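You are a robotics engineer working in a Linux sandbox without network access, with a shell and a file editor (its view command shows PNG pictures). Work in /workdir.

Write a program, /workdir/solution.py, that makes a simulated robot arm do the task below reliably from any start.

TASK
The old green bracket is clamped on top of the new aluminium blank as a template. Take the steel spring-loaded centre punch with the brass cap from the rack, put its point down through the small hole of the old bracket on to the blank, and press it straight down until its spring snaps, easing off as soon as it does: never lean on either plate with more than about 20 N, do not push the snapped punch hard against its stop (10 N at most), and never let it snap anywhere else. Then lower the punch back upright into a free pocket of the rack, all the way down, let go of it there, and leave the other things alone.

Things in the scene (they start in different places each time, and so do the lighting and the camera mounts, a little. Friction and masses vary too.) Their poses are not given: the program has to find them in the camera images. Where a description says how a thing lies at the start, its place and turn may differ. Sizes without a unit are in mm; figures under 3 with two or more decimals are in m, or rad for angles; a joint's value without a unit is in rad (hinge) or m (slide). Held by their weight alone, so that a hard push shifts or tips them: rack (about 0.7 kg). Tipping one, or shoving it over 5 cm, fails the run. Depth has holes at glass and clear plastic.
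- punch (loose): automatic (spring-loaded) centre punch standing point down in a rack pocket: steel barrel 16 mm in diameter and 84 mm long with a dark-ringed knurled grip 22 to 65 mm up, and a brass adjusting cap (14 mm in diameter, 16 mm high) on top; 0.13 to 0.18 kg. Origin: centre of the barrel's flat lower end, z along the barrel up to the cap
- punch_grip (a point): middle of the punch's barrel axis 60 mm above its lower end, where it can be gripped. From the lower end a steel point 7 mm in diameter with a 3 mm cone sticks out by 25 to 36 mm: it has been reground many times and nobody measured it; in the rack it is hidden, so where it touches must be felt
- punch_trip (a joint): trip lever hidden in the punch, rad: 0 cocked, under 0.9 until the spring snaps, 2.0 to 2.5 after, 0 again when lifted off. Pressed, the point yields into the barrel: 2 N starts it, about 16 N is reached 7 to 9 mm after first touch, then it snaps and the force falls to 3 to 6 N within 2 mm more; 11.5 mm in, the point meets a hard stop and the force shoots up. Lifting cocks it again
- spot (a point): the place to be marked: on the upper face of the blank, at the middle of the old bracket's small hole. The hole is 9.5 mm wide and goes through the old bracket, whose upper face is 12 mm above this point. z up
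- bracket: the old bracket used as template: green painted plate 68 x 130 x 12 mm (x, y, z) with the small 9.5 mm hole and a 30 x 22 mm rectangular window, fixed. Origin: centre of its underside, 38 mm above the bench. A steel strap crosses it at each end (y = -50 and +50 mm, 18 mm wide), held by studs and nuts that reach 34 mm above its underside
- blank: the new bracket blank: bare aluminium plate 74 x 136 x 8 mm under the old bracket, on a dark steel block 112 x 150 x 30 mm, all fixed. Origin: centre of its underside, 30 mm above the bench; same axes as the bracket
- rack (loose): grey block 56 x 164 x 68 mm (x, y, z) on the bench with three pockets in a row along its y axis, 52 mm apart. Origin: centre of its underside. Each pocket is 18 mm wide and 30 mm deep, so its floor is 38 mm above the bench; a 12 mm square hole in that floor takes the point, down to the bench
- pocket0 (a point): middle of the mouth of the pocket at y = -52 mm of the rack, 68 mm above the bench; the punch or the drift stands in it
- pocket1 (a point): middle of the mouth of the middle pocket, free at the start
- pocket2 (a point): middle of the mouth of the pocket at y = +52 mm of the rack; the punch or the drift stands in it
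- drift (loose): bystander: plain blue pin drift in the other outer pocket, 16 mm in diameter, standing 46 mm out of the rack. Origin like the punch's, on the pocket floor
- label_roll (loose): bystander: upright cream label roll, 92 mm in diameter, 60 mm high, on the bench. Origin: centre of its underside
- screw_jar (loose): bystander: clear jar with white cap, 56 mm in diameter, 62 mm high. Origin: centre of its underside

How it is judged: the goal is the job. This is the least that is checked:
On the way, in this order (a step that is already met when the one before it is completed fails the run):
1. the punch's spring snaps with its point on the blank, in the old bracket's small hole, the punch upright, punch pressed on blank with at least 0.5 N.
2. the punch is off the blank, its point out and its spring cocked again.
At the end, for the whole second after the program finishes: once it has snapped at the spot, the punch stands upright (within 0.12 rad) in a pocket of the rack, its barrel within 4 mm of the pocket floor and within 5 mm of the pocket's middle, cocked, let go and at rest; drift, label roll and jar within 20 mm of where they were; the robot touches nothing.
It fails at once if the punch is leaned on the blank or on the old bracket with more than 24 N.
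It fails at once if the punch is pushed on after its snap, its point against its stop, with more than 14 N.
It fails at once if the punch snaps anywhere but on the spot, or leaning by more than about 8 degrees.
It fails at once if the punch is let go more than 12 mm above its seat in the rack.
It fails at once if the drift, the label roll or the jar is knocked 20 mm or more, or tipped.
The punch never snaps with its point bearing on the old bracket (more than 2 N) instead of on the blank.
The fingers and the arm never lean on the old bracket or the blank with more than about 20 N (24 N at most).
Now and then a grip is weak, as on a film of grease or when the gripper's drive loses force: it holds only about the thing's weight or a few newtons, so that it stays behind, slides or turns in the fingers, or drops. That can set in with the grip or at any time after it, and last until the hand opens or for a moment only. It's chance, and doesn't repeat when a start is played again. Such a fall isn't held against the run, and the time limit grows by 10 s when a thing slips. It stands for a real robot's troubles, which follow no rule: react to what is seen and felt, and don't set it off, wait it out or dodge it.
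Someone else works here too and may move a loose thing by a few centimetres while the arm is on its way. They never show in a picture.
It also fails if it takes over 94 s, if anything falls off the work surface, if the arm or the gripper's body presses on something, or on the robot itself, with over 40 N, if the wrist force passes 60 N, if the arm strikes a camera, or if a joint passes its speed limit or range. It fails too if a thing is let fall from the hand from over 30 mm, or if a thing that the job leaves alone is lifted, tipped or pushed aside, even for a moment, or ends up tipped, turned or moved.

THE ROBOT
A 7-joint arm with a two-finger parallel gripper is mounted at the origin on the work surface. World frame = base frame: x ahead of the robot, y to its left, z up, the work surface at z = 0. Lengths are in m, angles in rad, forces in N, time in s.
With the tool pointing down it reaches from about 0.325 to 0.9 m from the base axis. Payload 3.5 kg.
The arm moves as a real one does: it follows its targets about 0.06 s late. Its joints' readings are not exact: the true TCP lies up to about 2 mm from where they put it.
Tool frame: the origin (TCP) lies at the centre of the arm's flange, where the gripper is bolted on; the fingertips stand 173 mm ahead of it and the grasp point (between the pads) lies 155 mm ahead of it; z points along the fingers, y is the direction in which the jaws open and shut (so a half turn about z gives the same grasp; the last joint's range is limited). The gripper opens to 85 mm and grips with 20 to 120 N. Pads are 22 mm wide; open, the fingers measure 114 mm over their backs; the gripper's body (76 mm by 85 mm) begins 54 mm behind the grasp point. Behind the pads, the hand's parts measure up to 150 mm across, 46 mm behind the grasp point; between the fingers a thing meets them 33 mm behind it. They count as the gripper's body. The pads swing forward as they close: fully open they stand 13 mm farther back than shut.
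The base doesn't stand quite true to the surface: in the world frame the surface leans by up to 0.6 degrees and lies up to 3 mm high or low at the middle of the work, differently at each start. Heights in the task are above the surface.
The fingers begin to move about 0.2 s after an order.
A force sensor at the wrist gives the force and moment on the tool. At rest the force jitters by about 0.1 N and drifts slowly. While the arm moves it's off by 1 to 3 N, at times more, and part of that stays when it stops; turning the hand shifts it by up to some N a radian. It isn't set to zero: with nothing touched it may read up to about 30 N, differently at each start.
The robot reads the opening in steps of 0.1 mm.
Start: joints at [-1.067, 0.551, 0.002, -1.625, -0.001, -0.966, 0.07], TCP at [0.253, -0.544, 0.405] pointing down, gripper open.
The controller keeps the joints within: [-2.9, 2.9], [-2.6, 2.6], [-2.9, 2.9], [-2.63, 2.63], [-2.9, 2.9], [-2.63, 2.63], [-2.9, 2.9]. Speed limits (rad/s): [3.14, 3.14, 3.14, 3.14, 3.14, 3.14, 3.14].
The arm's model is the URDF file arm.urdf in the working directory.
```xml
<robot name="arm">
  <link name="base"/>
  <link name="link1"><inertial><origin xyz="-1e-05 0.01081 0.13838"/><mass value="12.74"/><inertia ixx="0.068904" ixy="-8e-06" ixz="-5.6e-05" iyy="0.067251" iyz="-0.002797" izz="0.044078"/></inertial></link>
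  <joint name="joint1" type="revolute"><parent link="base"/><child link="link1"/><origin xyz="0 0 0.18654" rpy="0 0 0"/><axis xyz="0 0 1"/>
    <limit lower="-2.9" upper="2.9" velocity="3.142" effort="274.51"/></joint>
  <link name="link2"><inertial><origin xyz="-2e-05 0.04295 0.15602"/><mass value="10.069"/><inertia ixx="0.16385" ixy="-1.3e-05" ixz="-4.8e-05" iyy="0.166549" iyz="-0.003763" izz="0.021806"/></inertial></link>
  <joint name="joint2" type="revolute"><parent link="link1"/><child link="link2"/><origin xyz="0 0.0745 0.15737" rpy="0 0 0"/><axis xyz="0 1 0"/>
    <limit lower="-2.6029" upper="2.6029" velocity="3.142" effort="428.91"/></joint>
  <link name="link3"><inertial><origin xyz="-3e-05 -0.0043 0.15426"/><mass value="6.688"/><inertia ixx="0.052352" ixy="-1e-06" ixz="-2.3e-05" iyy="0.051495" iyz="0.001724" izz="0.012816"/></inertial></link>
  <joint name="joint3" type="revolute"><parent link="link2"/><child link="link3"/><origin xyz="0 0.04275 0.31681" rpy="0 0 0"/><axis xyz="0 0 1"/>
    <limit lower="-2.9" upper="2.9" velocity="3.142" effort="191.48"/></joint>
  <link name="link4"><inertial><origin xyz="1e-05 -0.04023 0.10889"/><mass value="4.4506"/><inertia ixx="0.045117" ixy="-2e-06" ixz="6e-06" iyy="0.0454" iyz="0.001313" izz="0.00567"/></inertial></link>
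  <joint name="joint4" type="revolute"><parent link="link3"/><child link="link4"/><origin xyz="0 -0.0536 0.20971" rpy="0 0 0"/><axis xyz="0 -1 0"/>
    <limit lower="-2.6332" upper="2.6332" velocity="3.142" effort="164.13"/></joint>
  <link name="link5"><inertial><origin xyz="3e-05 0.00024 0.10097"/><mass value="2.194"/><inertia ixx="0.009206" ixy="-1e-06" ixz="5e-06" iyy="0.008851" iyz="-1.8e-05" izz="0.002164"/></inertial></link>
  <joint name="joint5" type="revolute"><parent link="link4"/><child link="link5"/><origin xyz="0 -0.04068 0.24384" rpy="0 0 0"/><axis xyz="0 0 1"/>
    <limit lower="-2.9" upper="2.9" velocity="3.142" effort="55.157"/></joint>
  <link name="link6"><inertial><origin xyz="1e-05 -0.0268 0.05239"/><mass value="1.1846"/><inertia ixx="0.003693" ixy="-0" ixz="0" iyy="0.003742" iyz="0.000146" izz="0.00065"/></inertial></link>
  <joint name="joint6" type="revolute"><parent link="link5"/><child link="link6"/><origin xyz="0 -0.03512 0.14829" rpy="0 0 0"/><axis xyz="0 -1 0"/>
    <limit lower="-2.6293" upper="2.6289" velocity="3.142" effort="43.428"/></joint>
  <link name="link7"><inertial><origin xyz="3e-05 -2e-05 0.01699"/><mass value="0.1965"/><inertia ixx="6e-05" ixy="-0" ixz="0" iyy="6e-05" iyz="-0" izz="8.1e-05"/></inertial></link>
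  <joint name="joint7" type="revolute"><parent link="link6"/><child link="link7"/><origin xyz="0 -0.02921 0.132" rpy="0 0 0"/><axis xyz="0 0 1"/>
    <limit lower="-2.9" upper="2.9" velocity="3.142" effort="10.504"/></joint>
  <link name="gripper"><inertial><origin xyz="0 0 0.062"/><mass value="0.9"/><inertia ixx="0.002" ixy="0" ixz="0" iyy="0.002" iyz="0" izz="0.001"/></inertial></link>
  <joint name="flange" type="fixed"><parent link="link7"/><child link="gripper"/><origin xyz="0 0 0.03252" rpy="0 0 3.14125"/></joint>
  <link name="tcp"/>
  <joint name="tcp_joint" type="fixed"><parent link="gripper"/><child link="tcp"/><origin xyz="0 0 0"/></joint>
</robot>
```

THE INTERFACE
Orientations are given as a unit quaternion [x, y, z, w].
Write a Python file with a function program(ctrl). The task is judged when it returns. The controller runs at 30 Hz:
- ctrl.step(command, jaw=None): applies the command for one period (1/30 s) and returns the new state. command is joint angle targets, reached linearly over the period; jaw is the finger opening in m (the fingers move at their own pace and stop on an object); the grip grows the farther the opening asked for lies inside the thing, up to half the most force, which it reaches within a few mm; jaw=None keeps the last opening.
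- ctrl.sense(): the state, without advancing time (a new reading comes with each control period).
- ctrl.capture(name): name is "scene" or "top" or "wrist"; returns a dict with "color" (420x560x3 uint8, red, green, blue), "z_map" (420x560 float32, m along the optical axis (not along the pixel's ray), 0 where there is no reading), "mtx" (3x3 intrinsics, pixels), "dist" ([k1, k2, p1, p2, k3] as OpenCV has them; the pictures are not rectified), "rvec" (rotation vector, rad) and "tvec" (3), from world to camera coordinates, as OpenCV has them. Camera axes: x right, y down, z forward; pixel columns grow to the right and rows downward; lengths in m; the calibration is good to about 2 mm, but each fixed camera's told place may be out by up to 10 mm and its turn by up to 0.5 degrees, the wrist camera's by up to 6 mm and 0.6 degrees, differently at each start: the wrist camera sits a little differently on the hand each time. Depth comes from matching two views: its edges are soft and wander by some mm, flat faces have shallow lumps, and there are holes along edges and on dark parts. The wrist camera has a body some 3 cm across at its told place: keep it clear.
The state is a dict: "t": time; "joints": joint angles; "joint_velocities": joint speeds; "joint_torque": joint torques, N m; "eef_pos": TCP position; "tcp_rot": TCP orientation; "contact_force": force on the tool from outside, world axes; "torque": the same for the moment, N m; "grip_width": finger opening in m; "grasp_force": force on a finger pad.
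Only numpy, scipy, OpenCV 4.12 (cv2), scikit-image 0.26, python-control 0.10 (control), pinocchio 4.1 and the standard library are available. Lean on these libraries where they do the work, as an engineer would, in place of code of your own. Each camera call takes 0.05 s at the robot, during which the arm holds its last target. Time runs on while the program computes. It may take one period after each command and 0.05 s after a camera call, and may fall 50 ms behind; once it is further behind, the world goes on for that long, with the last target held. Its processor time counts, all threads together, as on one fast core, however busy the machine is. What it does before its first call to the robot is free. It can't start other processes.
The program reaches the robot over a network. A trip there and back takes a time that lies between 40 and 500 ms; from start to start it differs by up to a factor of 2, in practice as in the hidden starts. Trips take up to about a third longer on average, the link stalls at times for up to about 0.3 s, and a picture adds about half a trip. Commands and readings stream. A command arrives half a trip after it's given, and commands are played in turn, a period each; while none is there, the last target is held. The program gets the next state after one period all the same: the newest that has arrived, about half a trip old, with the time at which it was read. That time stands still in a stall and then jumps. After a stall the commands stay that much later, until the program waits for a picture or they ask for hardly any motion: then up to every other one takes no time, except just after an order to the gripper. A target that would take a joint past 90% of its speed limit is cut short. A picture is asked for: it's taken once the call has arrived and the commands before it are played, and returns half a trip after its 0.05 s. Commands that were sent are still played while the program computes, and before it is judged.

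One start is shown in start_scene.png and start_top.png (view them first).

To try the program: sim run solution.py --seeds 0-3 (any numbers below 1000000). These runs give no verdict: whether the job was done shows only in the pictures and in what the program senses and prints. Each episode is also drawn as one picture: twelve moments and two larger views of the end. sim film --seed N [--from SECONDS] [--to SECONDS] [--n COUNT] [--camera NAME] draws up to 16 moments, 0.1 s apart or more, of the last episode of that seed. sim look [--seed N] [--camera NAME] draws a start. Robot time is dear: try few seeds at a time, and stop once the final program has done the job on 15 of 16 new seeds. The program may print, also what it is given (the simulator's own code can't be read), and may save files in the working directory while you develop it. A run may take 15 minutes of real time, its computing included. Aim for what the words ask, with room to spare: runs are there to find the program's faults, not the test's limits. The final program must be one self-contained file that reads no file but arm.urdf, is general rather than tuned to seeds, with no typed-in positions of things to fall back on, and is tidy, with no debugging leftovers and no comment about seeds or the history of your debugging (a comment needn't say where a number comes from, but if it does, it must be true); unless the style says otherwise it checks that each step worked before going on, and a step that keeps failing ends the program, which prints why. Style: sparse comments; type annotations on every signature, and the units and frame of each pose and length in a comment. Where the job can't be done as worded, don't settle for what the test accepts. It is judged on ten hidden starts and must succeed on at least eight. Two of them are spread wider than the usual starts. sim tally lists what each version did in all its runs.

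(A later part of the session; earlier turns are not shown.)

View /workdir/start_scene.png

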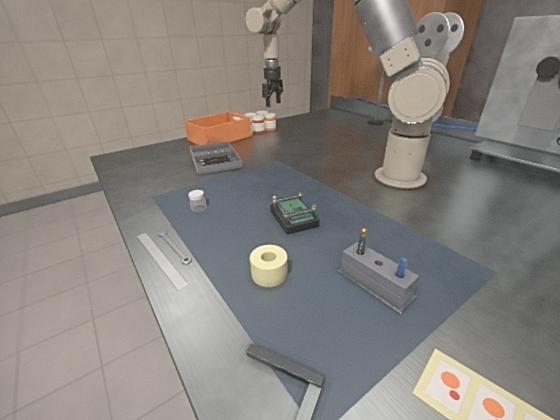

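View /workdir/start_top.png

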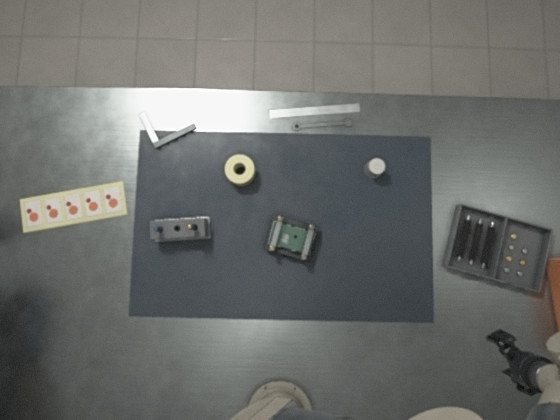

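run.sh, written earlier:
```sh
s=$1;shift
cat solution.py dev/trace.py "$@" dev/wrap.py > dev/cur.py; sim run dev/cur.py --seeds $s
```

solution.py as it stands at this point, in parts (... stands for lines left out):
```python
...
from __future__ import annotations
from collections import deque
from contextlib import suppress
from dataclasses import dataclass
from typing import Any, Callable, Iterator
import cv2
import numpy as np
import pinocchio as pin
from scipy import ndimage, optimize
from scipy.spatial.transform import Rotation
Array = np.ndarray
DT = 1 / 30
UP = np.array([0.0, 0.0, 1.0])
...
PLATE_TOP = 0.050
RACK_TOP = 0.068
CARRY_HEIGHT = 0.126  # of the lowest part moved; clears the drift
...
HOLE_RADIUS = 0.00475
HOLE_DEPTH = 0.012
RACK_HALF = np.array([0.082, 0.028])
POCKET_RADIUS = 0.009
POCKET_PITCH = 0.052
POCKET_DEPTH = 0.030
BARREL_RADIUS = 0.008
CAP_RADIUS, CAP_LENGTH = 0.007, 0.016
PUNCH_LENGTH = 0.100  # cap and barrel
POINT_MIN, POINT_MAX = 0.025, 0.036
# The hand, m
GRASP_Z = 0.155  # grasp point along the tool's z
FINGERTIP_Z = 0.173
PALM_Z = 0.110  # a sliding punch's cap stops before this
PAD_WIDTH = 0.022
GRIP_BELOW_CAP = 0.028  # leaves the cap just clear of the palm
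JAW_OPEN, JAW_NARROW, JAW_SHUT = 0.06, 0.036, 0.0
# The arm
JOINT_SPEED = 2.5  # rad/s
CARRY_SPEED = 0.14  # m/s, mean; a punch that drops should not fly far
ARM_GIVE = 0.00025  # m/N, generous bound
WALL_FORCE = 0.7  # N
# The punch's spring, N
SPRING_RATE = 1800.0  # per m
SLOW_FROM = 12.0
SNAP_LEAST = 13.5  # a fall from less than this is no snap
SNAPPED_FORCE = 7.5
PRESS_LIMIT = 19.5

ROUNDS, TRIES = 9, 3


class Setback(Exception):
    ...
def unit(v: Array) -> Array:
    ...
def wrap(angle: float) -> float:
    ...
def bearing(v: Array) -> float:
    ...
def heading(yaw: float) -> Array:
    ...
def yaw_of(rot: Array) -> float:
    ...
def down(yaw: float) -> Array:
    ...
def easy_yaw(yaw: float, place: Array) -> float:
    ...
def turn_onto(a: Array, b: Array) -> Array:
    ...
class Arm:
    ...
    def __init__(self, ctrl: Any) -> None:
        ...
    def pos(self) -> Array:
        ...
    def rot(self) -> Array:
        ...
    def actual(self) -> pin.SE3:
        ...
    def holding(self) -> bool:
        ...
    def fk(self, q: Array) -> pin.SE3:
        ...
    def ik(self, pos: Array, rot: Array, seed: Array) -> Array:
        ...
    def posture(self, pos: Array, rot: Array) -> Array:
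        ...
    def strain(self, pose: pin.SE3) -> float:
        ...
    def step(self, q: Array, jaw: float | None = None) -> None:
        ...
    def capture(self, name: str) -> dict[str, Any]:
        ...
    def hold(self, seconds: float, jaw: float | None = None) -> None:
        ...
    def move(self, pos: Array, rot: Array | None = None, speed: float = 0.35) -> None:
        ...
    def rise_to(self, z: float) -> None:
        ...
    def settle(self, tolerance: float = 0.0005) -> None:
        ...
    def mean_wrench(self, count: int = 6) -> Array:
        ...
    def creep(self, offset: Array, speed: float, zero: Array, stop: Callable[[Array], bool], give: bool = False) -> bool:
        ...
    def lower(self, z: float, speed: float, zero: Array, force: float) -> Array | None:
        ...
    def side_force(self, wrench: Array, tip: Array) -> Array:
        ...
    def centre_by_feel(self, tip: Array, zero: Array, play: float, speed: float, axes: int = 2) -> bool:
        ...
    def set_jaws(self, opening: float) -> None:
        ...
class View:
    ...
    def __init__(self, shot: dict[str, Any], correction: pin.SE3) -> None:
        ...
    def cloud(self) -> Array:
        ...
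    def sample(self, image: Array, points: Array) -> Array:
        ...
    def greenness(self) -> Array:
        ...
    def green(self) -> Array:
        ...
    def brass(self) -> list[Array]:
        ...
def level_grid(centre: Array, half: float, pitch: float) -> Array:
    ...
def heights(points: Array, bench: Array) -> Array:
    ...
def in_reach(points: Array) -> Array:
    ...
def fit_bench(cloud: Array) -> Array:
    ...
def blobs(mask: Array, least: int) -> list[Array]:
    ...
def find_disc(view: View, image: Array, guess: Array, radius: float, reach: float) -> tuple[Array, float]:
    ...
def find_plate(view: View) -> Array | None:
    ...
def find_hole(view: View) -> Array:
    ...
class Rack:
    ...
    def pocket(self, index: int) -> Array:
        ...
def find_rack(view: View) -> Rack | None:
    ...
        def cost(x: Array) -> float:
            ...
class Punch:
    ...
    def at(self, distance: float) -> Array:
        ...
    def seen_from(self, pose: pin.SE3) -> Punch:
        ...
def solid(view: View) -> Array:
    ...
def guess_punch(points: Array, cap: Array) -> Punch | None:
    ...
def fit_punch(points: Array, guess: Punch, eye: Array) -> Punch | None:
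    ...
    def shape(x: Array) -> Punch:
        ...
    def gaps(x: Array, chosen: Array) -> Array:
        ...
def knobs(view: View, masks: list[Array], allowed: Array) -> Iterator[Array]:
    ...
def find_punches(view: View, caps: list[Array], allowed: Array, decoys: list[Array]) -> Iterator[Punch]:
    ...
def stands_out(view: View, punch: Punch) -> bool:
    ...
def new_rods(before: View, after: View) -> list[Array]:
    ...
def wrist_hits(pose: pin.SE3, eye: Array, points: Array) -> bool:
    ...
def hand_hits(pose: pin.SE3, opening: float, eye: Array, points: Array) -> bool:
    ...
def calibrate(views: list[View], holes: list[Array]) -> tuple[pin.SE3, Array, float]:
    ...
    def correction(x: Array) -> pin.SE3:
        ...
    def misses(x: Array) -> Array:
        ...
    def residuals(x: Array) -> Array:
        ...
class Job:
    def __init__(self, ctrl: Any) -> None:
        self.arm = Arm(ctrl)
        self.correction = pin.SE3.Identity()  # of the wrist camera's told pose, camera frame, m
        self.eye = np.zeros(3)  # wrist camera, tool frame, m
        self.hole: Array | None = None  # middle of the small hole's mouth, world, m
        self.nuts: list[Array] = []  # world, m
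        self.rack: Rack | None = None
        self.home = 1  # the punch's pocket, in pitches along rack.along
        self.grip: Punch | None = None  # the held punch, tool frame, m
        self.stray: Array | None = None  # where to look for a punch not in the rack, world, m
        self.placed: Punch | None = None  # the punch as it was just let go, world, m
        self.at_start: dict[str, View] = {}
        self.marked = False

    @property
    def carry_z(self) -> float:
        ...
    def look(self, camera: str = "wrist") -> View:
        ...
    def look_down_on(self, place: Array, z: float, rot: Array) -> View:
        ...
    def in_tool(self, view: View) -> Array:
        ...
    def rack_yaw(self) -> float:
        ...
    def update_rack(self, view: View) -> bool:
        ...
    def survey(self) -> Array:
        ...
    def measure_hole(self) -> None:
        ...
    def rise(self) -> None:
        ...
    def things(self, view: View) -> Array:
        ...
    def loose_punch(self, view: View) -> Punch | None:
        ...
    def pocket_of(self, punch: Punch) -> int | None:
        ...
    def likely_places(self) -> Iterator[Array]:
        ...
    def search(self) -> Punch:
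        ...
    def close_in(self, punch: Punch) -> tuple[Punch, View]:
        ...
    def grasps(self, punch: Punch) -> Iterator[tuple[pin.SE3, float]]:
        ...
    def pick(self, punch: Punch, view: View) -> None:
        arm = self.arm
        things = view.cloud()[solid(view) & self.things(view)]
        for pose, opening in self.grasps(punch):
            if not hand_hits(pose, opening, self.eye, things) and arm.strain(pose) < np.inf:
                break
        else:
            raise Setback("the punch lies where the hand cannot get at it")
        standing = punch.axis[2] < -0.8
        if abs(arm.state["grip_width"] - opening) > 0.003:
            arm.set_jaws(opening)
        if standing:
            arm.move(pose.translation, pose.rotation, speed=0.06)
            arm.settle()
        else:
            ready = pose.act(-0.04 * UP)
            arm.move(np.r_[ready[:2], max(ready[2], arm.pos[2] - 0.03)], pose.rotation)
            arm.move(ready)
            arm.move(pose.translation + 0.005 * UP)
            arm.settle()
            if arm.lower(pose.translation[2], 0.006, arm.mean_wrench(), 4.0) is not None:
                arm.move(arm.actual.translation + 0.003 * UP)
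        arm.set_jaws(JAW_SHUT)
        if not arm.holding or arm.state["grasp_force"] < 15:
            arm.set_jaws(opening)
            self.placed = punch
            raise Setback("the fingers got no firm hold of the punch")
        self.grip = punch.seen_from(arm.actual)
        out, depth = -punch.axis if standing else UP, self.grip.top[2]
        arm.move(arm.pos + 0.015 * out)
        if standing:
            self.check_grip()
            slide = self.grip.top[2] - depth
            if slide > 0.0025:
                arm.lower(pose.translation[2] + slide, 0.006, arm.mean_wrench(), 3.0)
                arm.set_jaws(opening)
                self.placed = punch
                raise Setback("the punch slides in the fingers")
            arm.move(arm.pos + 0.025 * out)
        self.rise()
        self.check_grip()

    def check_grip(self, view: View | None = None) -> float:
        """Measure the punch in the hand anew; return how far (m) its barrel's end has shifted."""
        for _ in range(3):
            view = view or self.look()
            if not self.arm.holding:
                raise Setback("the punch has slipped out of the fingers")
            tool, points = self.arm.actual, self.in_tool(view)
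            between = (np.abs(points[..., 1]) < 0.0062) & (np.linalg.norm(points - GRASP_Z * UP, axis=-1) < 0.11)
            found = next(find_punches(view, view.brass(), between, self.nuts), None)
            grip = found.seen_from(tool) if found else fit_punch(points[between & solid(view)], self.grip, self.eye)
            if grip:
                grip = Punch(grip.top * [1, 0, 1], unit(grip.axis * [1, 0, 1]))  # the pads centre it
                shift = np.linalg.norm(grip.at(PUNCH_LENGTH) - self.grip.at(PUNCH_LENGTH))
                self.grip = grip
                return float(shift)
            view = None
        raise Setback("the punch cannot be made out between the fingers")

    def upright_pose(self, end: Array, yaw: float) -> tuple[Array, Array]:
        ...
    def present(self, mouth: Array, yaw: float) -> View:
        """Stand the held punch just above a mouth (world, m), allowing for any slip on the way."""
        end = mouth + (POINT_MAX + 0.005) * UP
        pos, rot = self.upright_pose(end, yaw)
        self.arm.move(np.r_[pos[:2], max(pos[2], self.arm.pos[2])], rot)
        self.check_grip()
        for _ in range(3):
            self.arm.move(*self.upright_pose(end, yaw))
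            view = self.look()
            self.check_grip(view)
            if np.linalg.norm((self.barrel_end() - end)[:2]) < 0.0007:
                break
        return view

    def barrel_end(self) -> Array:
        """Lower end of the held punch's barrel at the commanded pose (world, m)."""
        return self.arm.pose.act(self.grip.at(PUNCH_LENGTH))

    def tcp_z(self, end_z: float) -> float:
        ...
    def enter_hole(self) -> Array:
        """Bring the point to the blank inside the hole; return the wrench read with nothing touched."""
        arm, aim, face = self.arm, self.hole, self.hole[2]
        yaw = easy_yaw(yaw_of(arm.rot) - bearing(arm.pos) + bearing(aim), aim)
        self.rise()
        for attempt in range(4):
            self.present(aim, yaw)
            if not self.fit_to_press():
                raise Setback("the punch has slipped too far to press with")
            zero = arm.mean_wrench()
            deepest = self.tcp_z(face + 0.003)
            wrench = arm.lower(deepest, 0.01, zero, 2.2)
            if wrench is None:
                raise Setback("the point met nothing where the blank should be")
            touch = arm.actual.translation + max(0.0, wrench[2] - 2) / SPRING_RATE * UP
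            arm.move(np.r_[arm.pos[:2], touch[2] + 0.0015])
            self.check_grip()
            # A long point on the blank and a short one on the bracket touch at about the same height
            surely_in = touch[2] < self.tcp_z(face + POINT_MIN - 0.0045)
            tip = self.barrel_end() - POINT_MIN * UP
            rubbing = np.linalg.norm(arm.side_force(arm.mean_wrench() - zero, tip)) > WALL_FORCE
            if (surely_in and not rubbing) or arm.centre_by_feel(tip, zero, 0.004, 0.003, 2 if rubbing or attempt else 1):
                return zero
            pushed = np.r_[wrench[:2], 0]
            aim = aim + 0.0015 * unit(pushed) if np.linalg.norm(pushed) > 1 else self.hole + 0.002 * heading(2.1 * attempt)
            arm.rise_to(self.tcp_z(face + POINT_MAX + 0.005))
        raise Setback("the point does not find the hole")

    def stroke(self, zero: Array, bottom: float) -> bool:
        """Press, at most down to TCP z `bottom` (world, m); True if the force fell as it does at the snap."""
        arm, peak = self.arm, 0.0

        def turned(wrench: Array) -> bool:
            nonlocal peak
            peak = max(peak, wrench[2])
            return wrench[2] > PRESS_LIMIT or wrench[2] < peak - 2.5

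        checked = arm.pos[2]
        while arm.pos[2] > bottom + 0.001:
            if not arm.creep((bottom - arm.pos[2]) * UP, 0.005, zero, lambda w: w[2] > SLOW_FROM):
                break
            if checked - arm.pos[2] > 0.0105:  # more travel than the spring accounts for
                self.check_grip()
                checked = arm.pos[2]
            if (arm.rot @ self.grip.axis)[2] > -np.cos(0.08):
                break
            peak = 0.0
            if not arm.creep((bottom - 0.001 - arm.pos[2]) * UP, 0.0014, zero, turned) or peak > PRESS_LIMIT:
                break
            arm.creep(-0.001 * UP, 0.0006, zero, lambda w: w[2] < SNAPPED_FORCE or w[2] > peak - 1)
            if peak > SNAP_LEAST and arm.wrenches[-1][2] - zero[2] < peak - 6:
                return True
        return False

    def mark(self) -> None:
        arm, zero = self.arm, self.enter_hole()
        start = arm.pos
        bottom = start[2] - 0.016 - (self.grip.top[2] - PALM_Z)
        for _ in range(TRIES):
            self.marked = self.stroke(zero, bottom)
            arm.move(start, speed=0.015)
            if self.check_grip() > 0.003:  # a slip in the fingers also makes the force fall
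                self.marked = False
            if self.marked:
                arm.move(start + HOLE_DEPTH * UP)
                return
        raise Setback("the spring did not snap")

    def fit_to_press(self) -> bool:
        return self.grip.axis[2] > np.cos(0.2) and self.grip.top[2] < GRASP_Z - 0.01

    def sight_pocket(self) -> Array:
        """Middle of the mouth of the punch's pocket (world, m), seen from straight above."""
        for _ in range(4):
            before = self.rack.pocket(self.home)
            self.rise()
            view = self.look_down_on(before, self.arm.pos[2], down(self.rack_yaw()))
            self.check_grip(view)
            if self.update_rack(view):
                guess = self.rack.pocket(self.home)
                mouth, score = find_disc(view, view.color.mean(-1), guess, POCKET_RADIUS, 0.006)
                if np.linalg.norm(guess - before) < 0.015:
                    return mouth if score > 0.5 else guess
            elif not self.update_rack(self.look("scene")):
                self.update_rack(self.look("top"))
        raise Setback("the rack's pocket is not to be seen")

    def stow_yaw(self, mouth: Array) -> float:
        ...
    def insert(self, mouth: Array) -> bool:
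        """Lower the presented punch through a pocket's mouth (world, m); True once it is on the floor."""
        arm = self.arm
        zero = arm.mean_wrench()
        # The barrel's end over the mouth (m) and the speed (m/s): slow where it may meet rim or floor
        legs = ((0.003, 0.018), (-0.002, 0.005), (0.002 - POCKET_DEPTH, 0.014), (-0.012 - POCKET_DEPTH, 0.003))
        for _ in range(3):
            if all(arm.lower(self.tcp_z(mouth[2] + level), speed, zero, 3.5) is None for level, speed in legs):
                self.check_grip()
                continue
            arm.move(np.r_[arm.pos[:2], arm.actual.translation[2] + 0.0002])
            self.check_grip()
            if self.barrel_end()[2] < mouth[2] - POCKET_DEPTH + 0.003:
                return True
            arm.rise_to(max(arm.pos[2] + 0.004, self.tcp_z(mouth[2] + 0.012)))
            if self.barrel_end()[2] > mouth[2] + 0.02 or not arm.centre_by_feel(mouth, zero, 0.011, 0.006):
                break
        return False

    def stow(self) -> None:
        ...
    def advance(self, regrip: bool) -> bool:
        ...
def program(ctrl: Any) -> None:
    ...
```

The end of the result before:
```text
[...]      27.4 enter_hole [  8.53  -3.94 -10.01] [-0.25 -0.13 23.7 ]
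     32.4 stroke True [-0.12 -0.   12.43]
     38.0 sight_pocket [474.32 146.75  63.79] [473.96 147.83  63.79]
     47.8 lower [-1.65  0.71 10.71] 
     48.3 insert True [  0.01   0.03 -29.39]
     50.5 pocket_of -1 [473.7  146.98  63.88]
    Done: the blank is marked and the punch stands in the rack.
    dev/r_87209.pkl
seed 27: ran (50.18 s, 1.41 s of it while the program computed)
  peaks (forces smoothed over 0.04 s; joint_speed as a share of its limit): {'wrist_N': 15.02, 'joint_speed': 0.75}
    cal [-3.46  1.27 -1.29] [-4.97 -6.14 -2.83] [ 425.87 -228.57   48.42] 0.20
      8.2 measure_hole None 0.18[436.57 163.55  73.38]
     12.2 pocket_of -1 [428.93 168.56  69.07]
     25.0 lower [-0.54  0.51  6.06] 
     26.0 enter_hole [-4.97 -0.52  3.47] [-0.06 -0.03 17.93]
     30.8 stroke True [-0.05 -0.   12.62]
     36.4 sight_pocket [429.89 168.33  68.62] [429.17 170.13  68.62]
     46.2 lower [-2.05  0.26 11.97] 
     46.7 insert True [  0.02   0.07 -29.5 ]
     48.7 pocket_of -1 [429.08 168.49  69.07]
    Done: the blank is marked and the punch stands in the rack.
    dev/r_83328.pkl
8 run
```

```bash
cd /workdir; grep -c "more travel than" solution.py; python - <<'E'
s=open('solution.py').read()
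def rep(a,b):
    global s
    assert s.count(a)==1,a
    s=s.replace(a,b)
def span(a,b,n):
    global s
    i=s.index(a);j=s.index(b,i) if b else len(s);s=s[:i]+n+s[j:]
rep("PALM_Z = 0.110  # a sliding punch's cap stops before this\n","")
span("    def stroke(","    def sight_pocket",'''    def stroke(self, zero: Array) -> bool:
        """Press from just above the blank; True if the force fell as it does at the snap."""
        arm, peak = self.arm, 0.0
        gained, gained_at = 0.0, arm.pos[2] - STANDOFF

        def loaded_or_sliding(wrench: Array) -> bool:
            nonlocal peak, gained, gained_at
            peak, z = max(peak, wrench[2]), arm.state["eef_pos"][2]
            if peak > gained + 1.5:
                gained, gained_at = peak, z
            return peak > SLOW_FROM or gained_at - z > 0.0025

        def turned(wrench: Array) -> bool:
            nonlocal peak
            peak = max(peak, wrench[2])
            return peak > PRESS_LIMIT or wrench[2] < peak - 2.5

        arm.creep(-0.0105 * UP, 0.005, zero, loaded_or_sliding)
        if peak <= SLOW_FROM or not arm.creep(-0.006 * UP, 0.0014, zero, turned):
            return False
        if not SNAP_LEAST < peak <= PRESS_LIMIT:
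            return False
        arm.creep(-0.001 * UP, 0.0006, zero, lambda w: w[2] < SNAPPED_FORCE)
        return bool(arm.wrenches[-1][2] - zero[2] < peak - 6)

    def mark(self) -> None:
        arm, zero = self.arm, self.enter_hole()
        for _ in range(2):
            start = np.r_[arm.pos[:2], self.tcp_z(self.touch_z + STANDOFF)]
            if abs(start[2] - arm.pos[2]) > 0.0005:
                arm.move(start)
            self.marked = self.stroke(zero)
            arm.move(start, speed=0.018)
            if self.check_grip() > 0.003:  # a slip in the fingers also makes the force fall
                self.marked = False
            if self.marked:
                return
            leaning = (arm.rot @ self.grip.axis)[2] > -np.cos(0.03)
            if leaning or not self.fit_to_press():
                break
        raise Setback("the spring did not snap")

    def fit_to_press(self) -> bool:
        slide = self.grip.top[2] - (GRASP_Z - GRIP_BELOW_CAP)
        firm = self.arm.state["grasp_force"] > FIRM_GRIP
        return bool(firm and self.grip.axis[2] > np.cos(0.2) and -0.012 < slide < 0.018)

''')
rep('arm.state["grasp_force"] < 15','arm.state["grasp_force"] < FIRM_GRIP')
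rep("WALL_FORCE = 0.7  # N\n","WALL_FORCE = 0.7  # N\nTOUCH_FORCE = 2.2  # N\nFIRM_GRIP = 15.0  # N on a pad\nSTANDOFF = 0.0015  # m, of the point over the blank before a stroke\n")
rep("        self.marked = False\n\n    @property","        self.touch_z = -np.inf  # of the barrel's end when the point meets the blank, world, m\n        self.marked = False\n\n    @property")
span("            wrench = arm.lower(deepest","            pushed =",'''            wrench = arm.lower(deepest, 0.012, zero, TOUCH_FORCE)
            if wrench is None:
                self.check_grip()
                raise Setback("the point met nothing where the blank should be")
            touch = arm.actual.translation[2] + max(0.0, wrench[2] - 2) / SPRING_RATE
            arm.move(np.r_[arm.pos[:2], touch + STANDOFF])
            self.check_grip()
            touch_z = self.barrel_end()[2] - STANDOFF
            # A long point on the blank and a short one on the bracket touch at about the same height
            surely_in = touch_z < max(face + POINT_MIN - 0.0045, self.touch_z + 0.003)
            tip = self.barrel_end() - POINT_MIN * UP
            rubbing = np.linalg.norm(arm.side_force(arm.mean_wrench() - zero, tip)) > WALL_FORCE
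            axes = 2 if rubbing or attempt else 1
            if (surely_in and not rubbing) or arm.centre_by_feel(tip, zero, 0.004, 0.003, axes):
                self.touch_z = touch_z
                return zero
''')
rep("the punch has slipped too far to press with","the grip is too poor to press with")
span("        # The barrel's end over the mouth","            arm.rise_to(max(arm.pos[2] + 0.004",'''        for _ in range(3):
            clear = arm.pose.act(FINGERTIP_Z * UP)[2] - PAD_WIDTH / 2 * abs(arm.rot[2, 0]) - self.barrel_end()[2]
            depth = min(POCKET_DEPTH, clear - 0.001)
            # The barrel's end over the mouth (m) and the speed (m/s): slow where anything may touch
            legs = ((0.003, 0.022), (-0.002, 0.005), (0.002 - depth, 0.015), (-0.01 - depth, 0.003))
            if all(arm.lower(self.tcp_z(mouth[2] + level), speed, zero, 2.8) is None for level, speed in legs):
                self.check_grip()
                if self.barrel_end()[2] > mouth[2] - POCKET_DEPTH + 0.003:
                    break
            arm.move(np.r_[arm.pos[:2], arm.actual.translation[2] + 0.0002])
            self.check_grip()
            if self.barrel_end()[2] < mouth[2] - max(depth, POCKET_DEPTH - 0.005) + 0.0035:
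                return True
''')
rep("""        self.arm.move(np.r_[pos[:2], max(pos[2], self.arm.pos[2])], rot)
        self.check_grip()
""","""        if np.linalg.norm((pos - self.arm.pos)[:2]) > 0.09 or rot[2, 2] > -np.cos(0.2):
            self.arm.move(np.r_[pos[:2], max(pos[2], self.arm.pos[2])], rot)
            self.check_grip()
""")
rep("""            arm.move(arm.pos + 0.025 * out)
        self.rise()
        self.check_grip()
""","""            if out[2] < np.cos(0.04):
                arm.move(arm.pos + 0.025 * out)
        self.rise()
        if not arm.holding:
            raise Setback("the punch stayed behind")
""")
rep("CARRY_SPEED = 0.14","CARRY_SPEED = 0.17")
open('solution.py','w').write(s)
E
cat > dev/iD.py <<'E'

_sp=Job.sight_pocket
def _sp2(self):
    self.rack=Rack(self.rack.centre+.04*self.home*self.rack.along+[.015,0,0],pin.exp3(.15*UP)@self.rack.along);return _sp(self)
Job.sight_pocket=_sp2
_se=Job.search
def _se2(self):
    self.rack=Rack(self.rack.centre+[-.035,.03,0],self.rack.along);return _se(self)
Job.search=_se2
E
echo "FIRM_GRIP=0" >> dev/iB.py
echo "WHEN,DELAY,DUR,OPEN='stow',-0.01,0.5,0.024
_sw=Job.stow
def _sw2(self): self.arm.hold(.3);_sw(self)
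Job.stow=_sw2" > dev/iE.py
rm -f dev/r_*; F='check_grip 0\.|drawn|printed'
sh dev/run.sh 11 dev/iB.py dev/inj.py | grep -vE "$F";sh dev/run.sh 13 dev/iD.py | grep -vE "$F"; sh dev/run.sh 14-15 dev/iE.py dev/inj.py | grep -vE "$F"
```

```text
1
seed 11: ran (78.71 s, 2.35 s of it while the program computed)
  peaks (forces smoothed over 0.04 s; joint_speed as a share of its limit): {'wrist_N': 14.89, 'joint_speed': 0.74}
    cal [-1.56 -2.73 -2.41] [ 0.71 -8.44 -2.77] [ 392.66 -193.77   46.54] 0.43
      8.6 measure_hole None 0.18[366.63 194.97  63.32]
     11.3 search Punch([374.31 195.15 132.99] tip [377.04 193.86   3.02]) 
     12.4 close_in Punch([374.88 194.61 133.12] tip [375.22 195.28   3.13]) view 
     12.4 pocket_of -1 [374.73 193.97  62.83]
     16.7 pick None 
     23.4 lower [-0.04  0.8   7.64] 
     24.5 enter_hole [-11.09   7.82 -10.11] [-0.07 -0.02 20.14]
    INJECT 25.3417
     26.1 stroke False [-0.04 -0.    7.67]
     26.8 check_grip 4.00 Punch([ -0.18  -0.   123.3 ] tip [ -0.09  -0.   253.3 ])
     28.8 stroke False [-0.04 -0.    7.83]
     29.6 check_grip 4.91 Punch([ -0.22   0.   118.4 ] tip [  0.34   0.   248.4 ])
    At 29.6 s: the spring did not snap.
     32.8 sight_pocket [374.09 193.7   62.74] [375.17 195.32  62.74]
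     41.3 lower [-0.03  0.37  5.03] 
     41.8 insert True [  0.24   0.61 -29.47]
     43.3 stow None 
     44.6 close_in Punch([374.09 194.54 132.94] tip [373.88 195.26   2.94]) view 
     44.6 pocket_of -1 [374.72 194.1   62.83]
     48.8 pick None 
     55.6 lower [-0.64  0.77  9.32] 
     56.8 enter_hole [-10.71   8.03 -10.38] [-0.1  -0.03 20.43]
     61.8 stroke True [-0.05 -0.   12.54]
     66.5 sight_pocket [372.82 193.97  62.74] [373.72 195.59  62.74]
     74.5 lower [-1.42  0.38 10.83] 
     75.0 insert True [  0.13   0.33 -29.46]
     76.5 stow None 
     77.1 close_in Punch([373.03 194.44 133.02] tip [372.75 194.21   3.02]) view 
     77.1 pocket_of -1 [373.14 194.42  62.83]
    Done: the blank is marked and the punch stands in the rack.
    dev/r_19254.pkl
1 run
seed 13: ran (81.62 s, 2.37 s of it while the program computed)
  peaks (forces smoothed over 0.04 s; joint_speed as a share of its limit): {'wrist_N': 15.04, 'joint_speed': 0.75}
    cal [-3.39 -0.65  3.56] [-6.35 -4.43 -3.68] [570.85 -79.03  48.37] 0.20
      8.6 measure_hole None 0.18[475.52 268.72  73.07]
     11.4 search Punch([464.87 259.51 148.68] tip [463.06 260.32  18.69]) 
     13.9 close_in Punch([464.52 259.58 138.04] tip [462.96 262.     8.07]) view 
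     13.9 pocket_of -1 [463.77 260.43  67.59]
     17.9 pick None 
     20.4 check_grip 1.22 Punch([  0.18  -0.   127.75] tip [  0.28   0.   257.75])
     25.2 lower [-0.32 -0.1   3.46] 
     26.1 check_grip 2.85 Punch([ -0.1   -0.   125.01] tip [  0.49   0.   255.01])
     26.3 enter_hole [-2.17 33.33  8.71] [ 0.09  0.04 16.02]
     27.7 stroke False [ 0.   -0.    6.17]
     28.3 check_grip 3.77 Punch([ -0.35  -0.   121.25] tip [  0.87  -0.   251.25])
     30.3 stroke False [ 0.01 -0.    7.67]
     31.0 check_grip 3.88 Punch([ -0.55  -0.   117.37] tip [  0.94   0.   247.36])
    At 31.0 s: the spring did not snap.
     35.6 sight_pocket [464.11 260.41  67.34] [464.11 261.13  67.34]
     43.5 lower [-1.35 -0.12  9.34] 
     44.1 insert True [  0.19   0.35 -28.96]
     45.6 stow None 
     47.0 close_in Punch([465.13 260.15 137.97] tip [463.39 261.35   7.99]) view 
     47.0 pocket_of -1 [463.76 260.56  67.61]
     51.0 pick None 
     57.6 lower [-0.47  0.57  6.27] 
     58.7 enter_hole [-2.38 33.45  8.51] [-0.26 -0.12 16.07]
     63.5 stroke True [-0.02 -0.   12.71]
     69.6 sight_pocket [464.03 260.6   67.27] [464.21 261.32  67.27]
     77.4 lower [-1.48  0.23  9.04] 
     77.9 insert True [  0.14   0.26 -28.92]
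     79.5 stow None 
     80.0 close_in Punch([465.3  260.07 137.98] tip [464.02 261.82   8.  ]) view 
     80.0 pocket_of -1 [463.87 260.59  67.62]
    Done: the blank is marked and the punch stands in the rack.
    dev/r_04930.pkl
1 run
seed 14: ran (45.82 s, 1.54 s of it while the program computed)
  peaks (forces smoothed over 0.04 s; joint_speed as a share of its limit): {'wrist_N': 14.9, 'joint_speed': 0.74}
    cal [-2.82 -2.3   1.88] [-3.03  4.85 -2.52] [ 447.65 -100.1    47.92] 0.18
      8.7 measure_hole None 0.18[430.05 264.    67.41]
     11.2 search Punch([430.74 257.12 134.29] tip [431.04 256.49   4.29]) 
     12.4 close_in Punch([430.58 257.21 134.3 ] tip [431.23 256.8    4.31]) view 
     12.4 pocket_of 1 [430.77 256.8   63.93]
     16.5 pick None 
     23.0 lower [-0.29  0.7   6.36] 
     23.9 enter_hole [10.02  7.77 -5.54] [-0.05 -0.09 21.87]
     28.5 stroke True [ 0.02 -0.   12.37]
    INJECT 29.7733
     33.2 check_grip 36.42 Punch([  2.18   0.   163.62] tip [  0.07   0.   293.6 ])
     33.2 sight_pocket [431.55 256.34  63.81] [430.29 258.14  63.81]
     41.0 lower [-0.94  0.35  9.16] 
     41.6 insert True [  0.05  -0.21 -29.19]
     43.1 stow None 
     44.3 close_in Punch([431.03 256.66 134.26] tip [431.41 255.75   4.27]) view 
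     44.3 pocket_of 1 [430.99 256.48  63.93]
    Done: the blank is marked and the punch stands in the rack.
    dev/r_15762.pkl
seed 15: ran (56.79 s, 1.24 s of it while the program computed)
  peaks (forces smoothed over 0.04 s; joint_speed as a share of its limit): {'wrist_N': 14.86, 'joint_speed': 0.75}
    cal [3.7  1.86 4.37] [ 7.89  4.57 -2.79] [ 610.96 -196.85   44.15] 0.31
      8.7 measure_hole None 0.18[590.9   49.35  67.47]
     11.7 search Punch([589.3   46.74 133.92] tip [588.81  49.1    3.94]) 
     12.8 close_in Punch([589.37  47.   133.97] tip [589.02  49.37   3.99]) view 
     12.8 pocket_of -1 [589.59  47.89  64.22]
     17.1 pick None 
     23.1 lower [-0.95  0.61  6.88] 
     24.3 enter_hole [-4.62 -3.75  5.69] [-0.   -0.01 17.33]
     29.3 stroke True [-0.12 -0.   13.15]
    INJECT 30.581699999999998
    At 33.7 s: the punch has slipped out of the fingers.
     36.0 search Punch([ 627.08 -153.35  149.58] tip [ 610.51 -202.05   30.19]) 
     37.9 close_in Punch([ 627.29 -154.16  150.35] tip [ 609.57 -201.23   30.48]) view 
     42.6 pick None 
     44.5 sight_pocket [589.8   46.68  63.78] [589.08  48.84  63.78]
     52.5 lower [-2.16  2.08  8.65] 
     53.0 insert True [ -0.03   0.99 -29.51]
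     54.5 stow None 
     55.3 close_in Punch([589.58  46.26 134.06] tip [589.15  47.61   4.07]) view 
     55.3 pocket_of -1 [589.25  47.99  64.24]
    Done: the blank is marked and the punch stands in the rack.
    dev/r_92774.pkl
2 run
```

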